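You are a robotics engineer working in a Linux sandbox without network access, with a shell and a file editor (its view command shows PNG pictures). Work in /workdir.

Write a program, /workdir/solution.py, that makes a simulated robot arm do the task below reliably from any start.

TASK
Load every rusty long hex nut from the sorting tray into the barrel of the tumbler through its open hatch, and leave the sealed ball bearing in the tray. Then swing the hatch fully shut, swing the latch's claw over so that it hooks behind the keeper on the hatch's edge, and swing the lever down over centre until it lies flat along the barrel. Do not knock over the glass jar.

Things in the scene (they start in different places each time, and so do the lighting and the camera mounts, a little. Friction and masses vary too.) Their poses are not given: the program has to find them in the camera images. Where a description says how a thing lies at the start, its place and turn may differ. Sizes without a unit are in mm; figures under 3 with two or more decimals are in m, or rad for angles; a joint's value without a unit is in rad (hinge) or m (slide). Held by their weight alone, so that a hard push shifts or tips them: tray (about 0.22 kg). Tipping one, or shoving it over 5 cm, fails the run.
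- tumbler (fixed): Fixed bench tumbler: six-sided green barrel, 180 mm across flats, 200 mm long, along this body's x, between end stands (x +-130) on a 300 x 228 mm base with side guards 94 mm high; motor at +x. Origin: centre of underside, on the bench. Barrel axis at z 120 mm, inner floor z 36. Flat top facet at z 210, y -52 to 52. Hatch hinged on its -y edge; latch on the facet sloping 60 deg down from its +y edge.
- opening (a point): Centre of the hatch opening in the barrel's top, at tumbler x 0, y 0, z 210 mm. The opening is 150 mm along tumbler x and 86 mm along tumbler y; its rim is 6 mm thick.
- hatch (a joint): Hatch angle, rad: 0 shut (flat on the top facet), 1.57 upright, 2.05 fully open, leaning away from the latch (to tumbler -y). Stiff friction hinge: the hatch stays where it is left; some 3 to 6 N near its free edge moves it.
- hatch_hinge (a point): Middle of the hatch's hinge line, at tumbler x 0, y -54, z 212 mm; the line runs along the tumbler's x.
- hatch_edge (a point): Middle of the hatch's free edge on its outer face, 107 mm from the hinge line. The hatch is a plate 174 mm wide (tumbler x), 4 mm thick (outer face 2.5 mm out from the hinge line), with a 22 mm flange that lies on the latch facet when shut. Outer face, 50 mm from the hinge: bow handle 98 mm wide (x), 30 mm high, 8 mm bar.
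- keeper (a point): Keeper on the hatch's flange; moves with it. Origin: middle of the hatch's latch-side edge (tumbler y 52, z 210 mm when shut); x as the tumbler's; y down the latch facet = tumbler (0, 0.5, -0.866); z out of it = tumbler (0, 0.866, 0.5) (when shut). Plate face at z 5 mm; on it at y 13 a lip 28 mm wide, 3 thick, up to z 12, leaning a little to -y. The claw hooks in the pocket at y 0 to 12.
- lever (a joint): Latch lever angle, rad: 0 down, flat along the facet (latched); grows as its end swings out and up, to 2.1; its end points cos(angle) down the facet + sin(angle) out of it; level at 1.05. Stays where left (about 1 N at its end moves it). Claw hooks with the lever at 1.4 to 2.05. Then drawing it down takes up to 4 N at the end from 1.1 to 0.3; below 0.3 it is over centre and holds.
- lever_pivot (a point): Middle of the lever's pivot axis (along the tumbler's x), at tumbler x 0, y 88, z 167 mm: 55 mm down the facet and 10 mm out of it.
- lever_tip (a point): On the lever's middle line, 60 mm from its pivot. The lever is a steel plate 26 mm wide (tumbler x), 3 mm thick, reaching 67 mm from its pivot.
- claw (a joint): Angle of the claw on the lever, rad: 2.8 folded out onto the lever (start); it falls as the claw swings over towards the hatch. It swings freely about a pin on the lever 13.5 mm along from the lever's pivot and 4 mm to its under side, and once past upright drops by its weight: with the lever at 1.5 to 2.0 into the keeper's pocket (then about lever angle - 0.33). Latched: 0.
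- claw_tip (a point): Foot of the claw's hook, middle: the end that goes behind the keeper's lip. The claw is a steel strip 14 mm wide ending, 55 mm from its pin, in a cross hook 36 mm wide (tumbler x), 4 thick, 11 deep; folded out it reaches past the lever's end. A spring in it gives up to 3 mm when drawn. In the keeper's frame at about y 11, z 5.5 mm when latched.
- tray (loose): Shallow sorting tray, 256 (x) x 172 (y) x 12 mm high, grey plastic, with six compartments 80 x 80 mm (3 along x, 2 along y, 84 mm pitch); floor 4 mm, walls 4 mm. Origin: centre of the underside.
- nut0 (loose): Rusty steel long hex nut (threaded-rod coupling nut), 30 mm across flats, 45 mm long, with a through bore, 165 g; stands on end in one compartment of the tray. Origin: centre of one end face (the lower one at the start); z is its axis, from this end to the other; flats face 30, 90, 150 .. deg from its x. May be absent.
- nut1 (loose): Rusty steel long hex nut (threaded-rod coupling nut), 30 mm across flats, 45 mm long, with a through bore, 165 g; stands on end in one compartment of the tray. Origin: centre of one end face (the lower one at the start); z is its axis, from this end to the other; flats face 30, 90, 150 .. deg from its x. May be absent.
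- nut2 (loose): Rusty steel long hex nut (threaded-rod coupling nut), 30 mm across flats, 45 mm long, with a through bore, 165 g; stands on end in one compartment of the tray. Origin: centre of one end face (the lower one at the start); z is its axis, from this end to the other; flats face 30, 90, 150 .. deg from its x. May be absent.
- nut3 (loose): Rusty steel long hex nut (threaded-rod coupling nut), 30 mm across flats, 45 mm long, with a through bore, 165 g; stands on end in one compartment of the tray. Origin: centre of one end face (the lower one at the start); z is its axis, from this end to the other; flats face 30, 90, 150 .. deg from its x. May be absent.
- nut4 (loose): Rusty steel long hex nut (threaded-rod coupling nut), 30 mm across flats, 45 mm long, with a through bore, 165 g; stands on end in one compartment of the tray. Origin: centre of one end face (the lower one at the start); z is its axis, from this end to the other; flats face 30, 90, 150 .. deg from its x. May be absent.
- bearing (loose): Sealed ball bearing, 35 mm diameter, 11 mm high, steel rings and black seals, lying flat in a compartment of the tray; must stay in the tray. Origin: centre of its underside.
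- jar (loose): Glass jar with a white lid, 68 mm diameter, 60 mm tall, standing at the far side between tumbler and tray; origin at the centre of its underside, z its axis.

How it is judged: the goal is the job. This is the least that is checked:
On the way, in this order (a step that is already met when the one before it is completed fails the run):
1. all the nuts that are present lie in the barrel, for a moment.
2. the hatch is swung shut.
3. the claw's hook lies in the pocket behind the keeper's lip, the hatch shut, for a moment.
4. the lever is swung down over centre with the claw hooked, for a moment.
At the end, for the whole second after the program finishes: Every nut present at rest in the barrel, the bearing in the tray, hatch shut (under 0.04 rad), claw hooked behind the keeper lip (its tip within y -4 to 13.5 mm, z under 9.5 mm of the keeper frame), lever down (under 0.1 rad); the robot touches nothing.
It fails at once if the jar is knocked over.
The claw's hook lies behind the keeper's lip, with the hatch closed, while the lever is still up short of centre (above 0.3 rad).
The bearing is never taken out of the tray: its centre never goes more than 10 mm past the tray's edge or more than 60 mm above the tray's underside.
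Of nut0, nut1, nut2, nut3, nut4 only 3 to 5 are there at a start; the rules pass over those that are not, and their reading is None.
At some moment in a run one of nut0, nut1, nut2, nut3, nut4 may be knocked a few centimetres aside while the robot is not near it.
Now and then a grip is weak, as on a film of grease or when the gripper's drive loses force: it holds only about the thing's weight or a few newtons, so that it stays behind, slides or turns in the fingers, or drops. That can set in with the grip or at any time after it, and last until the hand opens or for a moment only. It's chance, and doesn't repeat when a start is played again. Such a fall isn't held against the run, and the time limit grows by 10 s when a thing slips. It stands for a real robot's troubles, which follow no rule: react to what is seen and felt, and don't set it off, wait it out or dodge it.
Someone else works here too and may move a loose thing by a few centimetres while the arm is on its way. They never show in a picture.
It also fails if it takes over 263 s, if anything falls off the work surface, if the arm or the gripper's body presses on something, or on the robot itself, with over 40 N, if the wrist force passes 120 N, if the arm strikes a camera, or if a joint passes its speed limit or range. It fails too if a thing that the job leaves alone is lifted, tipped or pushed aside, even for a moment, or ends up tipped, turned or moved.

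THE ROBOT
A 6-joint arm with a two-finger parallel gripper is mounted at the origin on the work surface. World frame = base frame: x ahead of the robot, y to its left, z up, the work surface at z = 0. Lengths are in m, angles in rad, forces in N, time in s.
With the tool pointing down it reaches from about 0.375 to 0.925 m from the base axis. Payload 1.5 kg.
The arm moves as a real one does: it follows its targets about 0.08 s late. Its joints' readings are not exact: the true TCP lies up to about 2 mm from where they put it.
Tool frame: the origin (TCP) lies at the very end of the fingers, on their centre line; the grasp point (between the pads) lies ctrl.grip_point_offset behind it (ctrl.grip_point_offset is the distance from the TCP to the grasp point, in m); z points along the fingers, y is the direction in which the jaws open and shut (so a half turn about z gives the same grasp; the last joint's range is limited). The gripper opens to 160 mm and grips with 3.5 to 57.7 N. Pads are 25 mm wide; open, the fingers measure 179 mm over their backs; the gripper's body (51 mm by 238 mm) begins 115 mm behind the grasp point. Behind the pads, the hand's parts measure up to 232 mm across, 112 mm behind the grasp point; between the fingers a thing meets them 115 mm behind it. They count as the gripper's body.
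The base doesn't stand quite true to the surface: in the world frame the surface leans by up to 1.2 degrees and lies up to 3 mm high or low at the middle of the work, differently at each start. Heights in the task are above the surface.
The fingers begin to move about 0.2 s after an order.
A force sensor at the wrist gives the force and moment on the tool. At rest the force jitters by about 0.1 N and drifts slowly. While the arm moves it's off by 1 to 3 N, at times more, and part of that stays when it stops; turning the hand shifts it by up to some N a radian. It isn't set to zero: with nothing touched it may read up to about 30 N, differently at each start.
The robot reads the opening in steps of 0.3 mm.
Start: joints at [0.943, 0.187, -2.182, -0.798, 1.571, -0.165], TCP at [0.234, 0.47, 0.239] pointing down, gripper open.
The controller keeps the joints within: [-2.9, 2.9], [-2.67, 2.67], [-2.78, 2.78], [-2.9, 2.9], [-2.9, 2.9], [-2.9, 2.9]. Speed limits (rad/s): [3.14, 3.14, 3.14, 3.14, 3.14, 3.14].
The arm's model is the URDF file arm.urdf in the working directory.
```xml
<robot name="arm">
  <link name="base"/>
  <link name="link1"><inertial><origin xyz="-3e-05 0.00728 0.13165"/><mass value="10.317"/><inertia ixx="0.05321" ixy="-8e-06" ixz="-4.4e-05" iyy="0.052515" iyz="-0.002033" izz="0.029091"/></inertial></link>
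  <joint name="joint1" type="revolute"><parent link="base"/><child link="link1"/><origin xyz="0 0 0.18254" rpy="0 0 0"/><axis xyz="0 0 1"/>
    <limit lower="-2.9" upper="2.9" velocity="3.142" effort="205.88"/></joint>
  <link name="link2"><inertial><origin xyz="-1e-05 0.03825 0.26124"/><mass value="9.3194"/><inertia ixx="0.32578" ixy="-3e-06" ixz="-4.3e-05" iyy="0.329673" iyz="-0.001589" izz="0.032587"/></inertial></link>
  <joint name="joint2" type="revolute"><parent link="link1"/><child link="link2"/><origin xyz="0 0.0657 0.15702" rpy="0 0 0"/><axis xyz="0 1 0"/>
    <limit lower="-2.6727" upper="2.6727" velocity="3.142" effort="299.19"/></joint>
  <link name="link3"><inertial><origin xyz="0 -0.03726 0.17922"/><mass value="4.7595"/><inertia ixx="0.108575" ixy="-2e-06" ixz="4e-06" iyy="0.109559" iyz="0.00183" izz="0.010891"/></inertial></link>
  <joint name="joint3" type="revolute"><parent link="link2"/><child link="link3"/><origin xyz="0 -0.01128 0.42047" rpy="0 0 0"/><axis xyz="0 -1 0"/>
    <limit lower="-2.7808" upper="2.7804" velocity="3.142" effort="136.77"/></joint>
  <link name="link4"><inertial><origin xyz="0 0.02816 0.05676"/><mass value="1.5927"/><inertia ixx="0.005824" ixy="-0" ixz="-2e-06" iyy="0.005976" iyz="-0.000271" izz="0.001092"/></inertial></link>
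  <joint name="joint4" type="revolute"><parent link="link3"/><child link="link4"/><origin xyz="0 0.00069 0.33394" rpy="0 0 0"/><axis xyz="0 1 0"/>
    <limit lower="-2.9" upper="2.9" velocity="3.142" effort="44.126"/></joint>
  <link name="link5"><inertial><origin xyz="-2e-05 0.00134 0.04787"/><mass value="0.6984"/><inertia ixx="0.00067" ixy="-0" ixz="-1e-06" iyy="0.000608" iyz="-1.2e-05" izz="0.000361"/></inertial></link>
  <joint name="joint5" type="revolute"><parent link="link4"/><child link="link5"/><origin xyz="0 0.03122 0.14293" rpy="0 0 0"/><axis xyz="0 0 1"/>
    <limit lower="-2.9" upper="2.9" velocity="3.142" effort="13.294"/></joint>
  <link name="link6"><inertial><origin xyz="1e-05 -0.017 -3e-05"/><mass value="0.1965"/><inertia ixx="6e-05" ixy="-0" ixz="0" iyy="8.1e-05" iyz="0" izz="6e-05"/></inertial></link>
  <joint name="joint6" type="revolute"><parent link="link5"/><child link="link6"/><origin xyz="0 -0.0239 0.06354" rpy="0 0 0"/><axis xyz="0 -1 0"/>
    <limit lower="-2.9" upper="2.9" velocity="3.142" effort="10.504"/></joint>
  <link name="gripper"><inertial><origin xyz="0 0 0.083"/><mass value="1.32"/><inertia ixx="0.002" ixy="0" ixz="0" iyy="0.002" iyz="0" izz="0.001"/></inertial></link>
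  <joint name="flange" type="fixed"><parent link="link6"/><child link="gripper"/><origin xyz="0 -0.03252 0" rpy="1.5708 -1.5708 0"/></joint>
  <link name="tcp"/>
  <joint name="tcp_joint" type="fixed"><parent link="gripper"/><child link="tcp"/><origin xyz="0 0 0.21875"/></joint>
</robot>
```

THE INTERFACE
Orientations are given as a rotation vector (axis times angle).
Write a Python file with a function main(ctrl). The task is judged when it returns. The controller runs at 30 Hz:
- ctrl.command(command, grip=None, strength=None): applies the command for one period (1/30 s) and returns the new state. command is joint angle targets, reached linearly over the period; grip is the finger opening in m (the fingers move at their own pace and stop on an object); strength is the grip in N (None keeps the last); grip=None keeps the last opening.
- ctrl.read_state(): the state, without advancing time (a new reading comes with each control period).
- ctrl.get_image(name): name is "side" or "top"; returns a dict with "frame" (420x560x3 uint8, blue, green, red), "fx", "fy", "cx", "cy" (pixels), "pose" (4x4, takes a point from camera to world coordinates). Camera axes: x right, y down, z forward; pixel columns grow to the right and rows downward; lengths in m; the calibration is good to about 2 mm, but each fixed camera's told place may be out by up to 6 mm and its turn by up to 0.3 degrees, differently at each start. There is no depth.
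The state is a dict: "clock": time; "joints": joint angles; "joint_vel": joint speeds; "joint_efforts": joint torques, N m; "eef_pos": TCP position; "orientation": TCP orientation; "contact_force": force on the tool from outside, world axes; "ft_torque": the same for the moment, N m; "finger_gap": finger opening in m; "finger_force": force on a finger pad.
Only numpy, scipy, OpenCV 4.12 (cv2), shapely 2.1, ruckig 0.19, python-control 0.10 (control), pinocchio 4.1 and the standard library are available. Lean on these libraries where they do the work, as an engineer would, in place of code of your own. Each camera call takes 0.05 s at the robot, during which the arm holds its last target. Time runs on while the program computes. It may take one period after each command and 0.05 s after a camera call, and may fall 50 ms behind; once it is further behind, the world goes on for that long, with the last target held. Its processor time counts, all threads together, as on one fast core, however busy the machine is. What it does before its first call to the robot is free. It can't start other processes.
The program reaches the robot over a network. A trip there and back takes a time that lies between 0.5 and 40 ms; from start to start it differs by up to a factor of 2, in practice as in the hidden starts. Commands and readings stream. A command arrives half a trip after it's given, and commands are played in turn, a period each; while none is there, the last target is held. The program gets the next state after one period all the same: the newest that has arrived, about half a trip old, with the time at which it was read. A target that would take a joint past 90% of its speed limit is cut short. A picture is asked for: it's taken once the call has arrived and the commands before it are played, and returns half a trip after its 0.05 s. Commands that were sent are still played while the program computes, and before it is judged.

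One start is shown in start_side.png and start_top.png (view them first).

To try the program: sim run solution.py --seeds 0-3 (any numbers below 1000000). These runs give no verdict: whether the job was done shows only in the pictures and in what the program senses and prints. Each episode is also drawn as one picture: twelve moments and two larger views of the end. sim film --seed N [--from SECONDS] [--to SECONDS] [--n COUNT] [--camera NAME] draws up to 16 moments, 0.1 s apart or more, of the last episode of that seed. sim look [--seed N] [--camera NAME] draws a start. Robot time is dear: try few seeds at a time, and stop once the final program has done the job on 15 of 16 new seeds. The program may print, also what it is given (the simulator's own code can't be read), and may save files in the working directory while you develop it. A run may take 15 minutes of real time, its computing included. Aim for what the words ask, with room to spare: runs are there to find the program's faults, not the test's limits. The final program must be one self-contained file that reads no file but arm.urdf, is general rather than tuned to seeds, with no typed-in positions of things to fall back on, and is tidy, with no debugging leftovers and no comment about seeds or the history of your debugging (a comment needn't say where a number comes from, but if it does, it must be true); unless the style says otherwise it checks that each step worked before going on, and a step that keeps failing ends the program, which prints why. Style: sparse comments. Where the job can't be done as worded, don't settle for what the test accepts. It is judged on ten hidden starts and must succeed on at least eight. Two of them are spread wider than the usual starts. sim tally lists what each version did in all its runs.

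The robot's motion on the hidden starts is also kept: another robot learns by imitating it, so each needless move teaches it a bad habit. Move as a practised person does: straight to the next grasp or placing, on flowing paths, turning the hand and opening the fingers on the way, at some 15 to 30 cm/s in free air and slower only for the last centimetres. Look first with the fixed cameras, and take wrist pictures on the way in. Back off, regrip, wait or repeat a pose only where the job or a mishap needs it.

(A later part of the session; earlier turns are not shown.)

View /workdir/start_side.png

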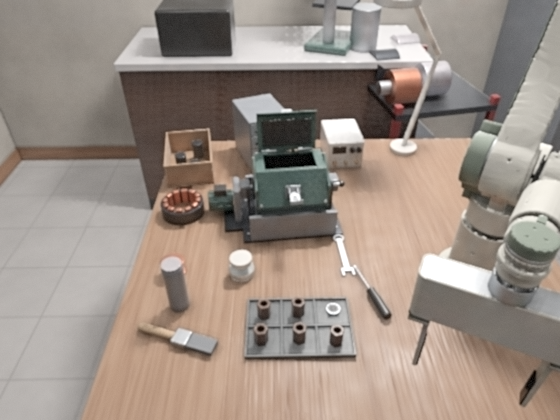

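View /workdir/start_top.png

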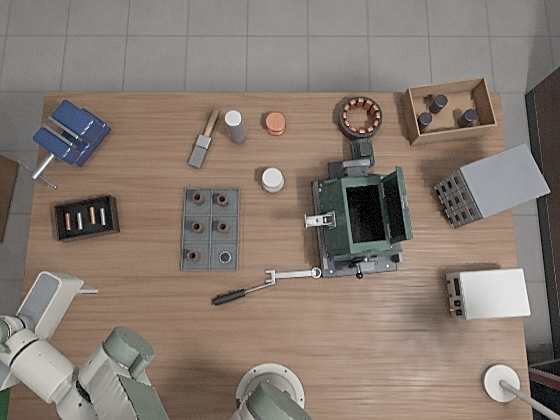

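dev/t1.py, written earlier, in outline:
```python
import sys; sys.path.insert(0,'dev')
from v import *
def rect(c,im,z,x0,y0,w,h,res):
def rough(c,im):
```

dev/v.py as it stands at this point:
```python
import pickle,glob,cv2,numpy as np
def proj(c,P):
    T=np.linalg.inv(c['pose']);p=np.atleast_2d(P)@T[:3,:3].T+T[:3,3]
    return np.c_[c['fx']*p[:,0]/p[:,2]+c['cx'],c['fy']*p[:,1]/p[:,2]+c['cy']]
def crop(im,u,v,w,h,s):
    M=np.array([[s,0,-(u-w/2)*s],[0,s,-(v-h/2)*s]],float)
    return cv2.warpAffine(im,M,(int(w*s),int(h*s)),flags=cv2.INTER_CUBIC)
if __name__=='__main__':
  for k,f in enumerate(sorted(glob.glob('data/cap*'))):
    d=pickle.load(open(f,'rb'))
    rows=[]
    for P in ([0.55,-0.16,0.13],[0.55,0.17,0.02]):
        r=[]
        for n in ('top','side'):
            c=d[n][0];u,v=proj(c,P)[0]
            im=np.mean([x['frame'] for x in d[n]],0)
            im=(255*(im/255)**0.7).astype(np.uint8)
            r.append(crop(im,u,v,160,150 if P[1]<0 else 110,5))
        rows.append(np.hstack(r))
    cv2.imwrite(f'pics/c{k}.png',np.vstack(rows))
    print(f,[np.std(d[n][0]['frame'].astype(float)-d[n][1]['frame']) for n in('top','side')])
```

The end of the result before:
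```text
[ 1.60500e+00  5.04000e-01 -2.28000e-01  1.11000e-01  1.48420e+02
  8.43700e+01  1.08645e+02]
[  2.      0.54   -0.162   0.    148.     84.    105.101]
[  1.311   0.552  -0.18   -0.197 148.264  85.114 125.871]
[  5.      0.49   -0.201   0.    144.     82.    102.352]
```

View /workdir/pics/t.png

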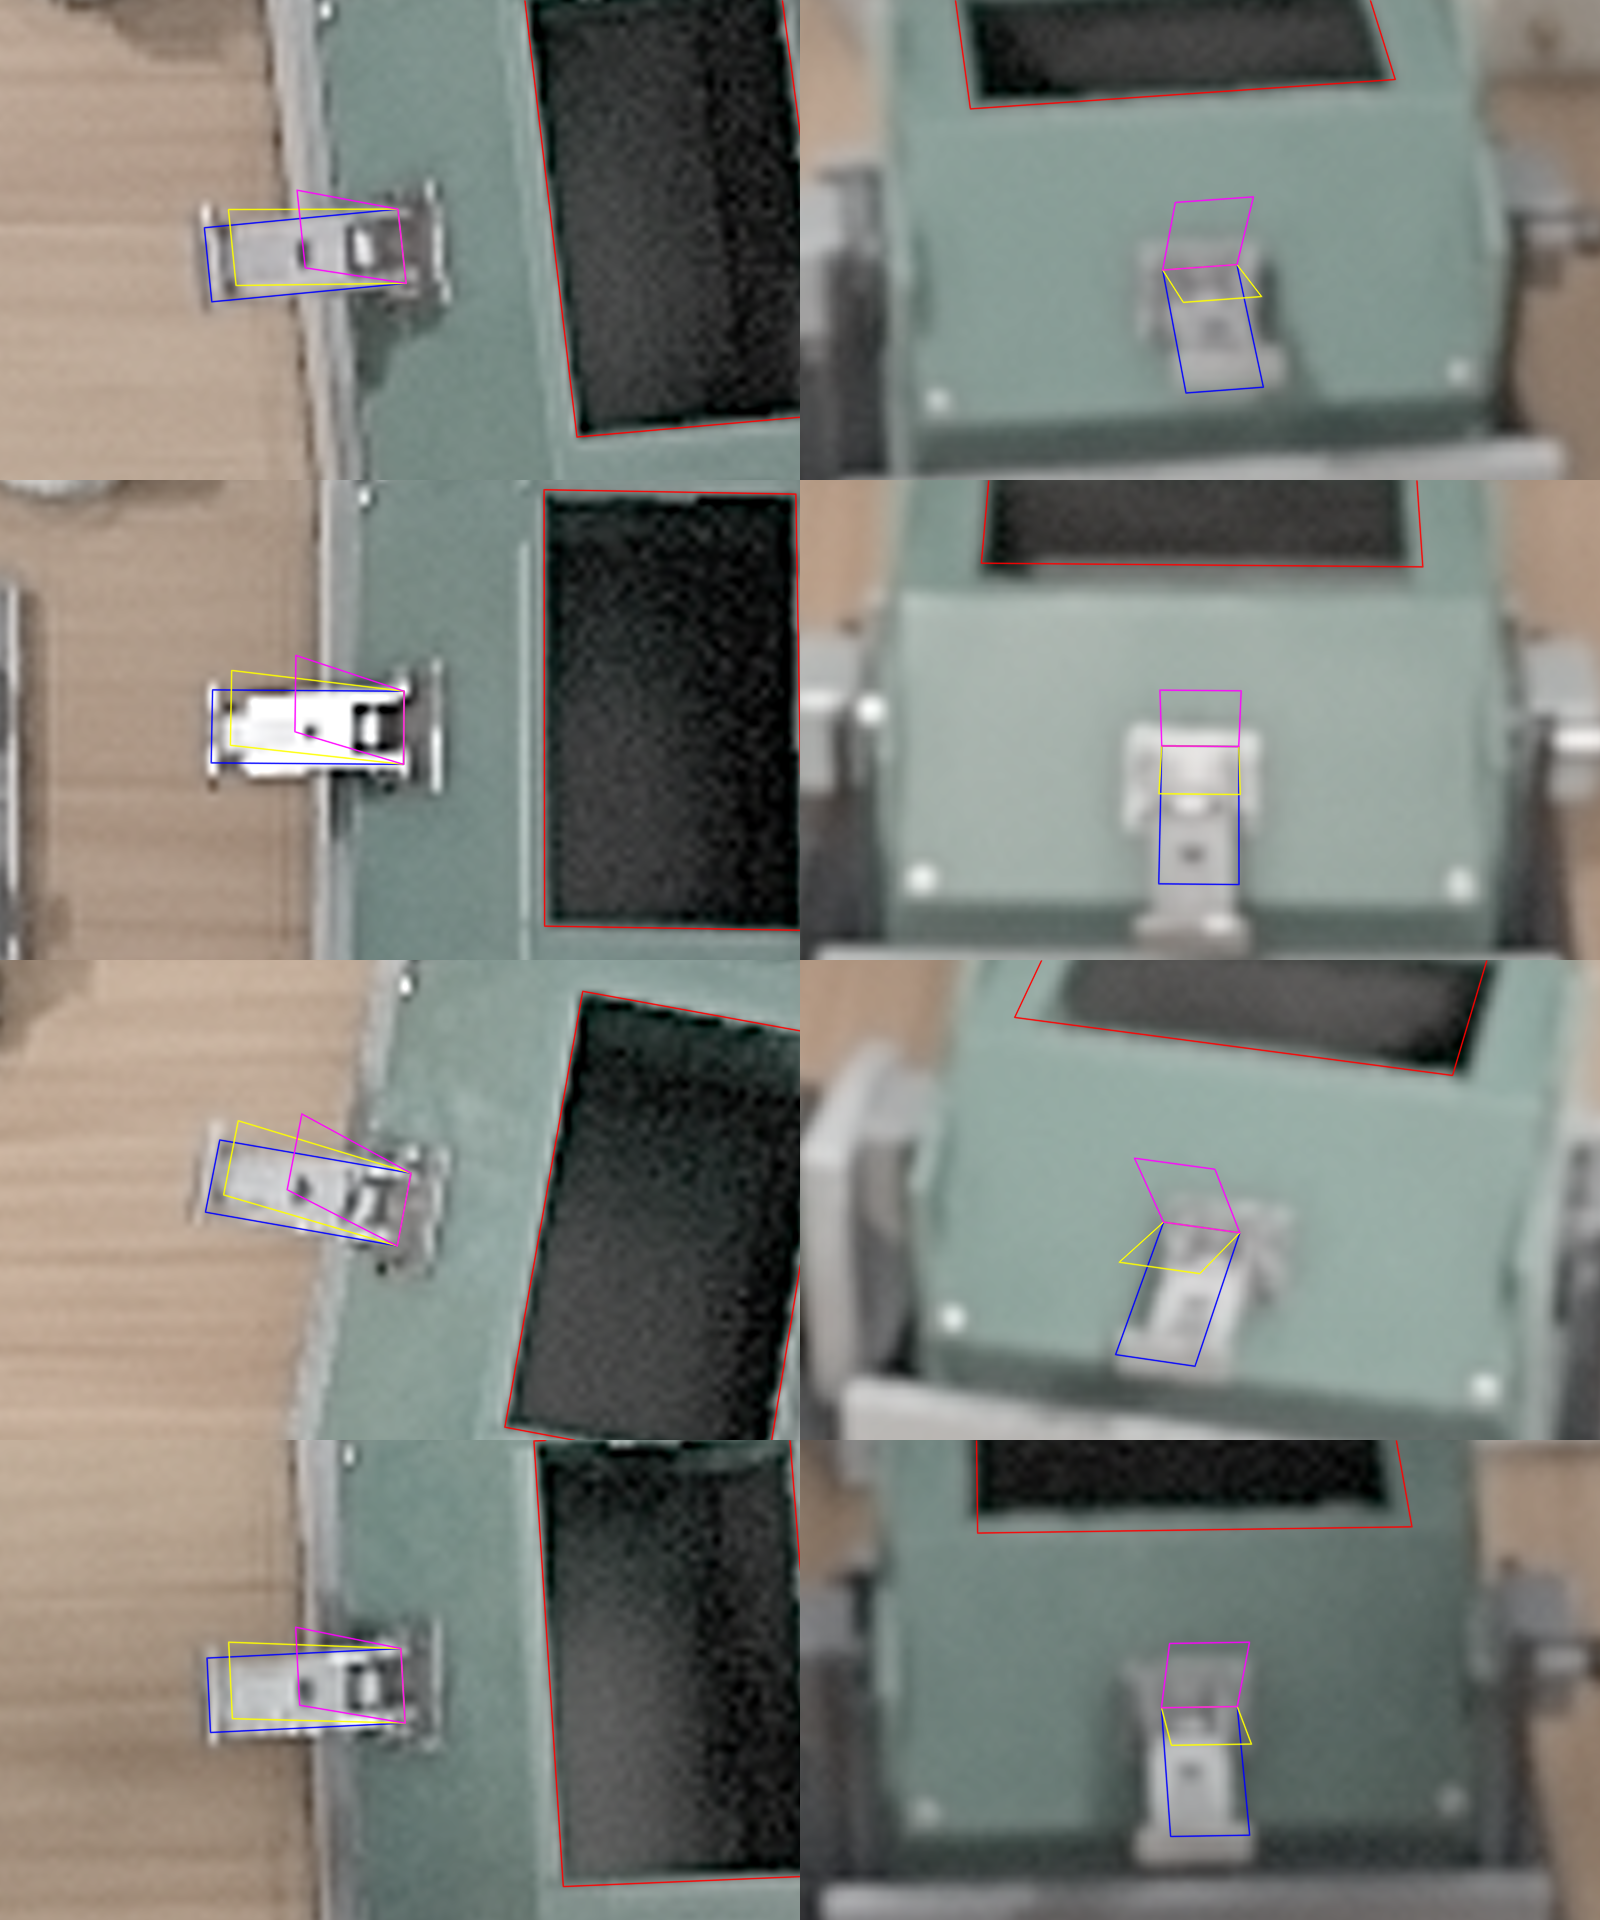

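```bash
cd /workdir; cat > dev/exp1.py <<'E'
import numpy as np, pickle, sys, pinocchio as pin, cv2
from scipy.spatial.transform import Rotation as Rot
sys.path.insert(0,'dev')
from t1 import rough
M=pin.buildModelFromUrdf('arm.urdf');D=M.createData();F=M.getFrameId('tcp')
DOWN=np.array([[0,1,0],[1,0,0],[0,0,-1.]])
def ik(q,p,R):
    q=q.copy()
    for _ in range(10):
        J=pin.computeFrameJacobian(M,D,q,F,pin.LOCAL_WORLD_ALIGNED);pin.framesForwardKinematics(M,D,q);T=D.oMf[F]
        e=np.r_[p-T.translation,pin.log3(R@T.rotation.T)]
        if abs(e).max()<1e-6:break
        q+=np.linalg.solve(J,e)
    return q
def main(ctrl):
    s=ctrl.read_state();q=s['joints'].copy();p=s['eef_pos'].copy();R=Rot.from_rotvec(s['orientation']).as_matrix()
    log=[];shots=[]
    def shot():
        shots.append(dict(state=ctrl.read_state(),top=ctrl.get_image('top'),side=ctrl.get_image('side')))
    def go(p1,yaw,g,v=.25,stop=None):
        nonlocal q,p,R
        R1=Rot.from_euler('z',yaw).as_matrix()@DOWN;w=pin.log3(R1@R.T);p0,R0=p,R
        n=int(max(np.linalg.norm(p1-p0)/v*1.5,np.linalg.norm(w),.5)*30)
        f0=ctrl.read_state()['contact_force']
        for k in range(1,n+9):
            t=min(k/n,1);t=t*t*(3-2*t) if not stop else t
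            p=p0+(p1-p0)*t;R=pin.exp3(w*t)@R0;q=ik(q,p,R);s=ctrl.command(q,g);log.append((p,q,s))
            if stop and np.linalg.norm(s['contact_force']-f0)>stop:
                for _ in range(10): s=ctrl.command(q,g);log.append((p,q,s))
                break
    shot()
    b=rough(shots[0]['top'],shots[0]['top']['frame'].astype(np.float32));x,y,a=b[1:4]
    W=lambda P:Rot.from_euler('z',a).apply(np.array(P)/1000)+[x,y,0]
    go(np.array([.5,.2,.09]),0,.06);shot()
    go(np.array([.58,.15,.09]),0.5,.06);shot()
    go(W([0,160,270]),a,.06);shot()
    go(W([0,0,270]),a,.045);shot()
    go(W([0,0,120]),a,.045,.15);shot()
    go(W([0,0,270]),a,.0);shot()
    go(W([88,20,230]),a,.0);shot()
    go(W([88,20,195]),a,.0,.015,12);shot()
    go(W([88,20,250]),a,.0)
    go(W([0,150,230]),a,.06);shot()
    pickle.dump((shots,log,b),open('data/e1_%d.pkl'%int(abs(shots[0]['top']['pose'][0,3])*1e7),'wb'))
E
time sim run dev/exp1.py --seeds 0-1; cat > dev/v2.py <<'E'
import sys; sys.path.insert(0,'dev')
from v import *
shots,log,b=pickle.load(open(sys.argv[1],'rb'))
for n in('top','side'):
    r=[]
    for s in shots:
        c=s[n];p=s['state']['eef_pos'];u,v=proj(c,p+[0,0,.09])[0]
        im=crop(c['frame'],u,v,170,170,3)
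        for t in (0,.1265):
            cv2.circle(im,np.int32((proj(c,p+[0,0,t])[0]-[u-85,v-85])*3),2,(0,0,255),-1)
        r.append(im)
    cv2.imwrite(f'pics/{n}.png',np.vstack([np.hstack(r[i:i+4]) for i in(0,4)]+[np.hstack(r[6:10])]))
E
python dev/v2.py data/e1_3140818.pkl
```

View /workdir/pics/side.png

View /workdir/pics/top.png

```text
seed 0: ran (16.46 s, 0.06 s of it while the program computed)
  peaks (forces smoothed over 0.04 s; joint_speed as a share of its limit): {'wrist_N': 18.74, 'joint_speed': 0.53}
seed 1: ran (17.85 s, 0.09 s of it while the program computed)
  peaks (forces smoothed over 0.04 s; joint_speed as a share of its limit): {'wrist_N': 20.25, 'joint_speed': 0.53}
seed 0 drawn, picture: /workdir/pics/film_6_0.png
seed 1 drawn, picture: /workdir/pics/film_6_1.png
2 run

real	0m26.602s
user	0m0.046s
sys	0m0.000s
```

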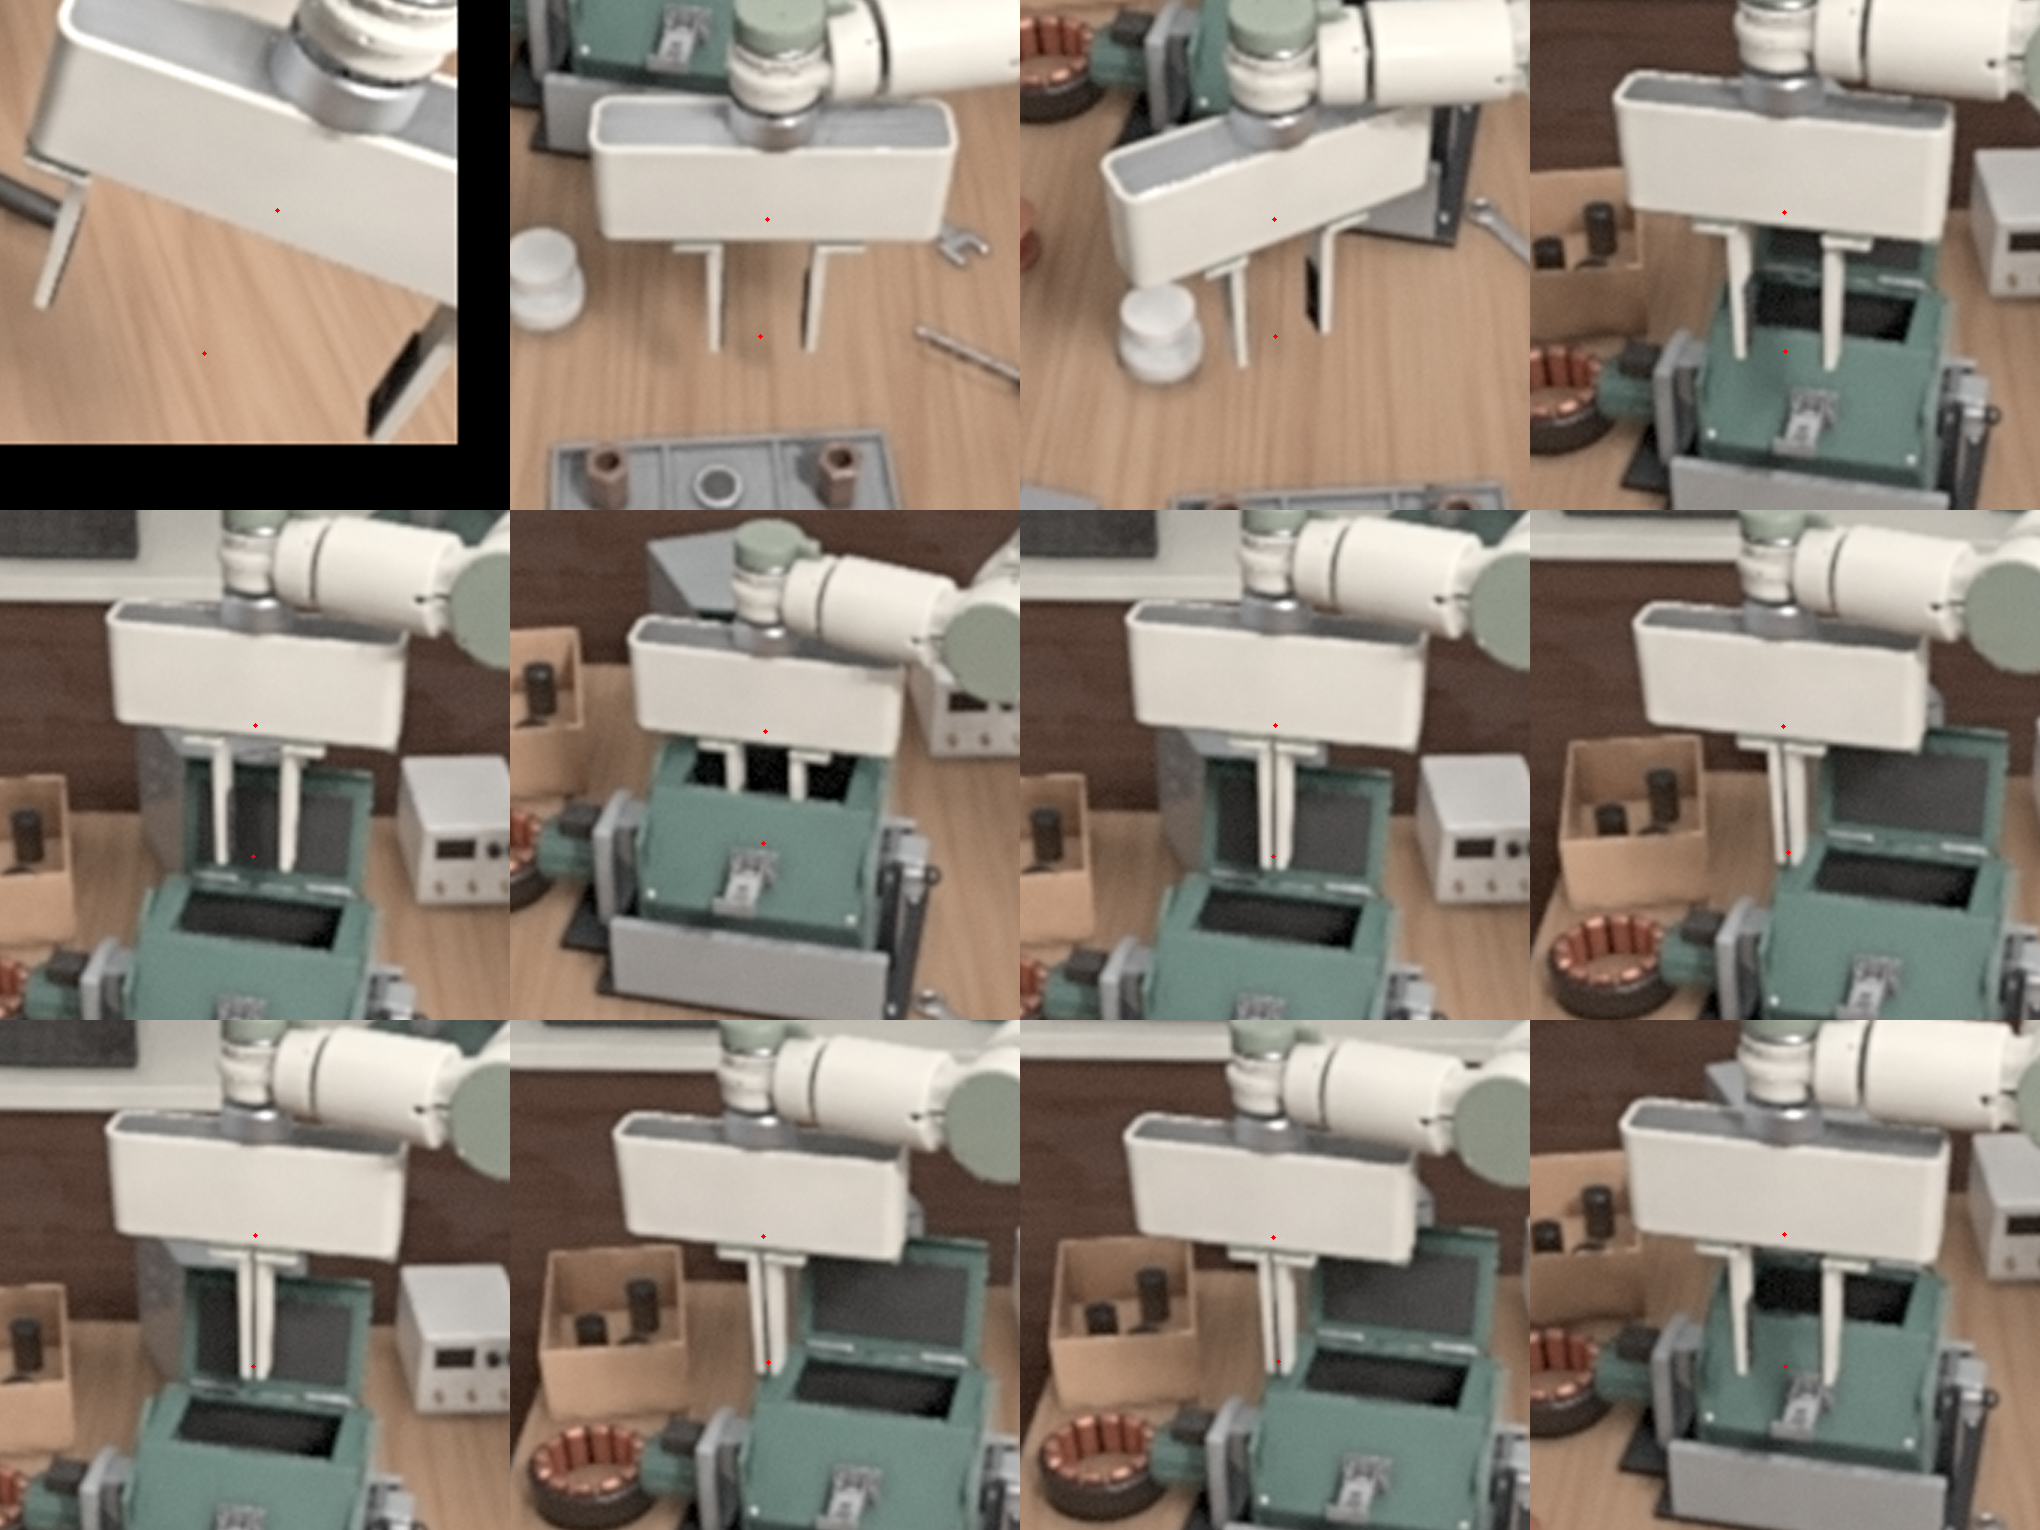

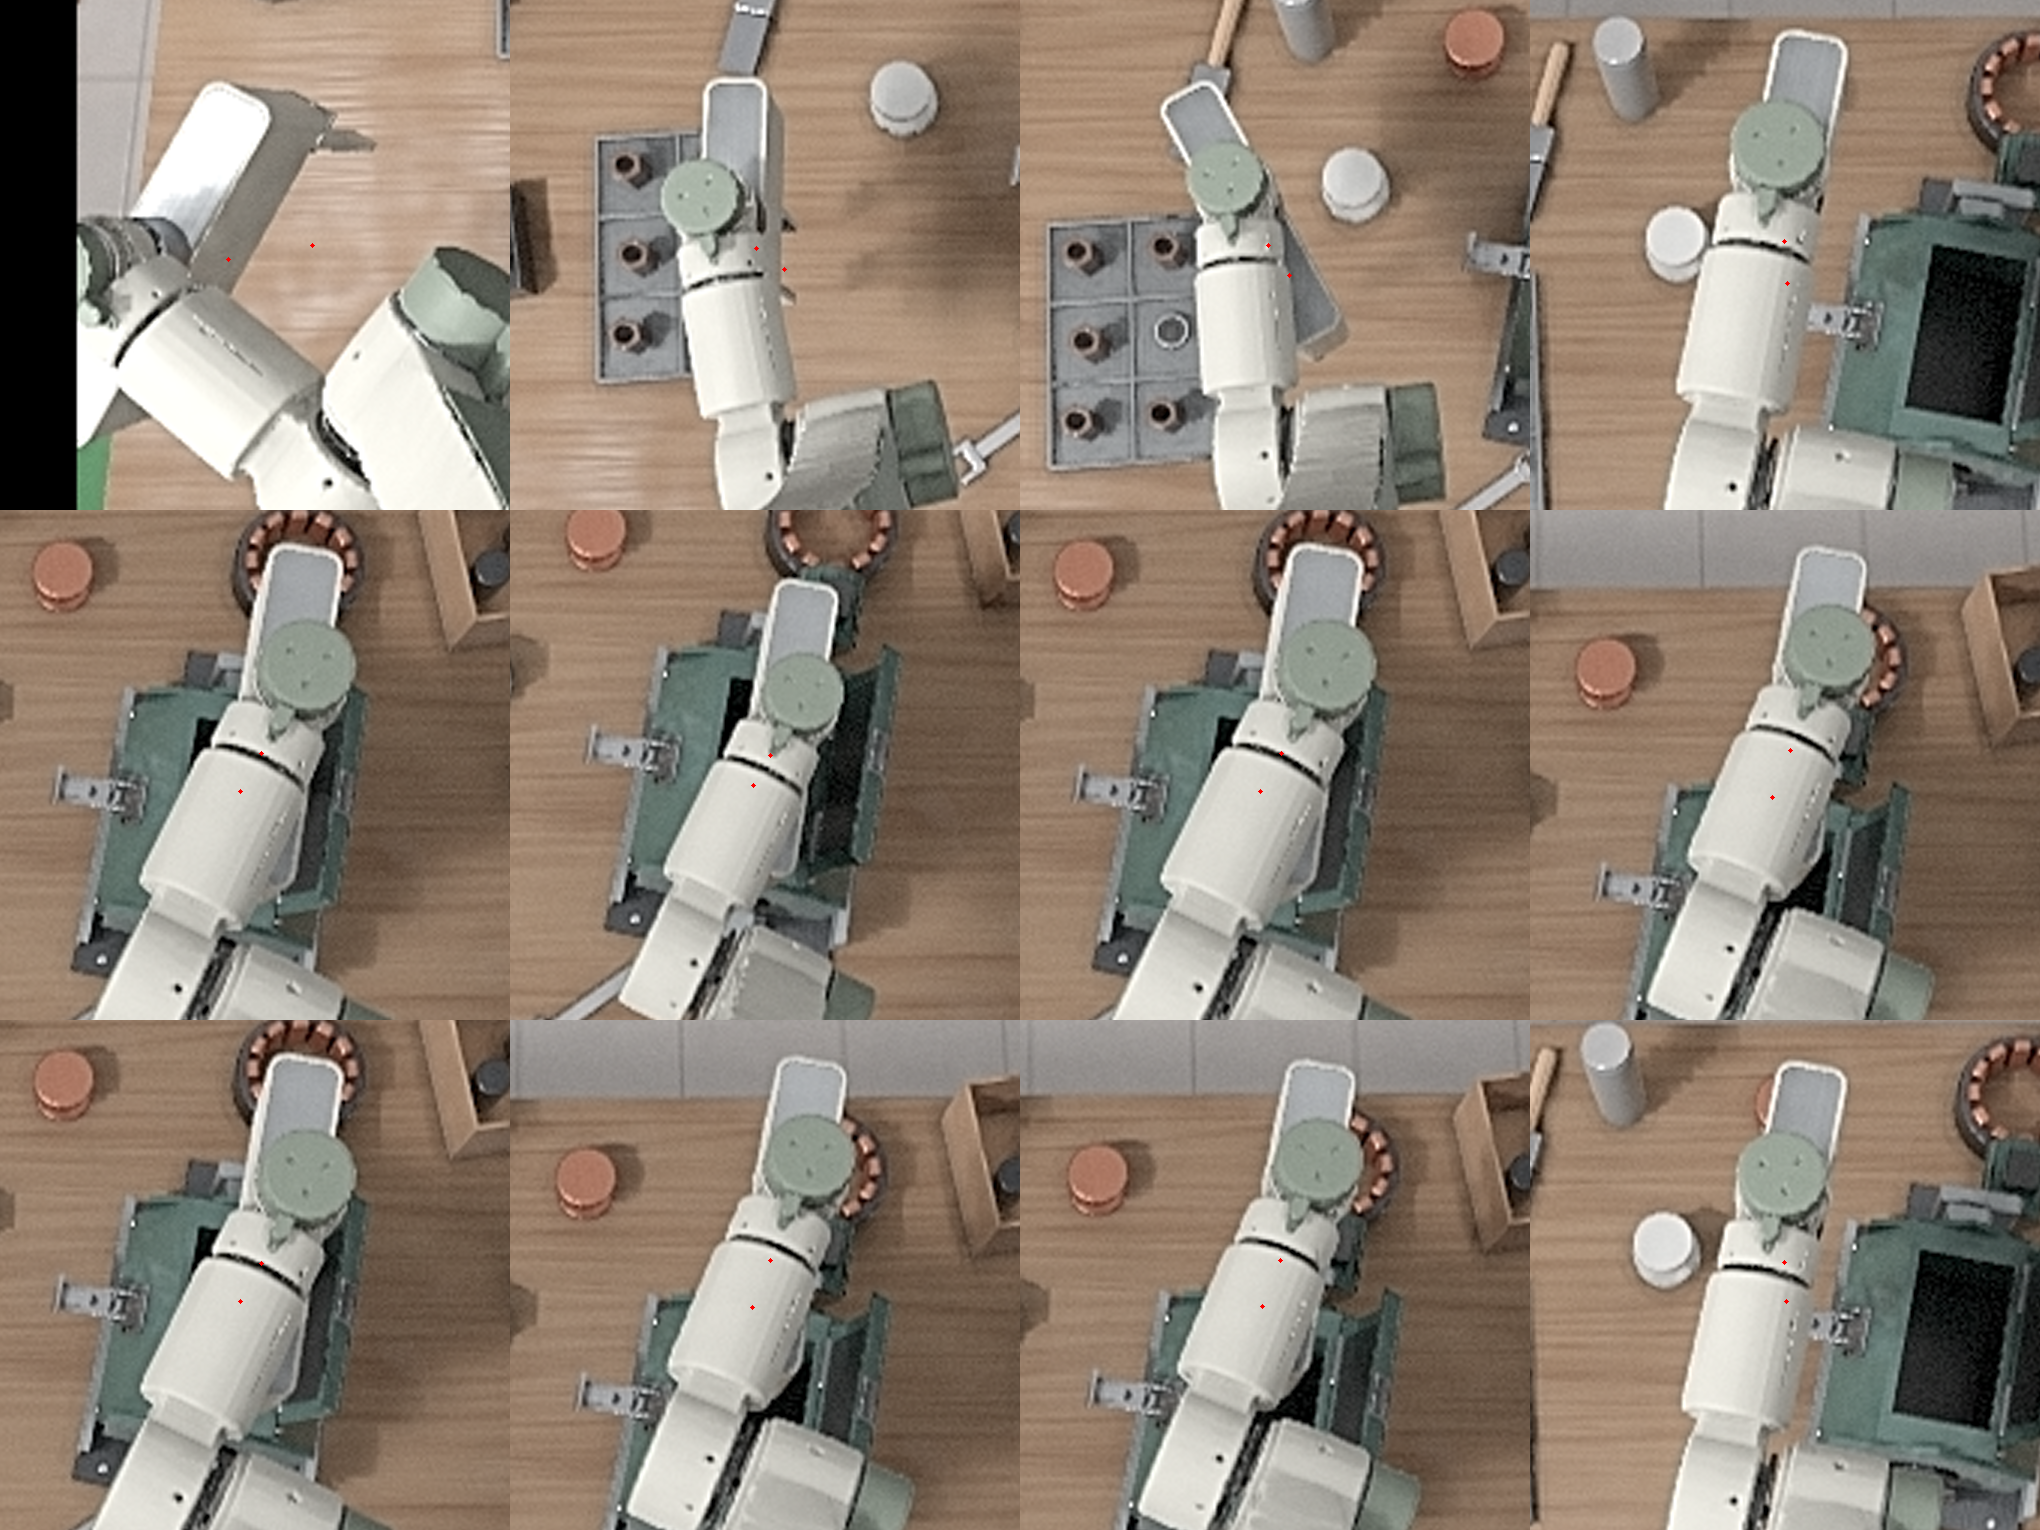

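```bash
cd /workdir; cat > dev/plot.py <<'E'
import numpy as np,cv2
def plot(t,panels,fn,W=1800,H=260):
    out=[]
    for name,Y in panels:
        Y=np.asarray(Y,float).reshape(len(t),-1);im=np.full((H,W,3),255,np.uint8);lo,hi=np.nanmin(Y),np.nanmax(Y)+1e-9
        X=(np.asarray(t)-t[0])/(t[-1]-t[0])*(W-70)+65
        st=10**np.floor(np.log10((hi-lo)/2.5));st*=1 if (hi-lo)/st<9 else 2 if (hi-lo)/st<16 else 5
        f=lambda y:H-15-(y-lo)/(hi-lo)*(H-30)
        for y in np.arange(np.ceil(lo/st)*st,hi,st):
            cv2.line(im,(60,int(f(y))),(W,int(f(y))),(225,)*3);cv2.putText(im,'%g'%round(y,6),(2,int(f(y))+4),0,.45,(0,0,0))
        for s in np.arange(np.ceil(t[0]),t[-1],1 if t[-1]-t[0]<45 else 5):
            x=int(np.interp(s,t,X));cv2.line(im,(x,0),(x,H),(225,)*3);cv2.putText(im,'%g'%s,(x,H-2),0,.45,(0,0,0))
        for y,c in zip(Y.T,[(0,0,220),(0,160,0),(220,0,0),(0,0,0),(200,0,200),(0,180,200)]):
            cv2.polylines(im,[np.int32(np.c_[X,f(y)]*16)],False,c,1,cv2.LINE_AA,4)
        cv2.putText(im,name,(70,14),0,.55,(0,0,0));out.append(im)
    cv2.imwrite(fn,np.vstack(out))
E
cat > dev/v3.py <<'E'
import sys,pickle; sys.path.insert(0,'dev')
from plot import *
shots,log,b=pickle.load(open(sys.argv[1],'rb'))
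g=lambda k:np.array([l[2][k] for l in log]);P=np.array([l[0] for l in log]);Q=np.array([l[1] for l in log])
plot(g('clock'),[('p',g('eef_pos')),('err mm',np.clip((g('eef_pos')-P)*1000,-8,8)),('qerr',np.clip((g('joints')-Q)*1000,-12,12)),('F',g('contact_force')-g('contact_force')[0]),('gap',g('finger_gap'))],'pics/p.png')
E
python dev/v3.py data/e1_3183477.pkl
```

View /workdir/pics/p.png

View /workdir/pics/film_6_1.png

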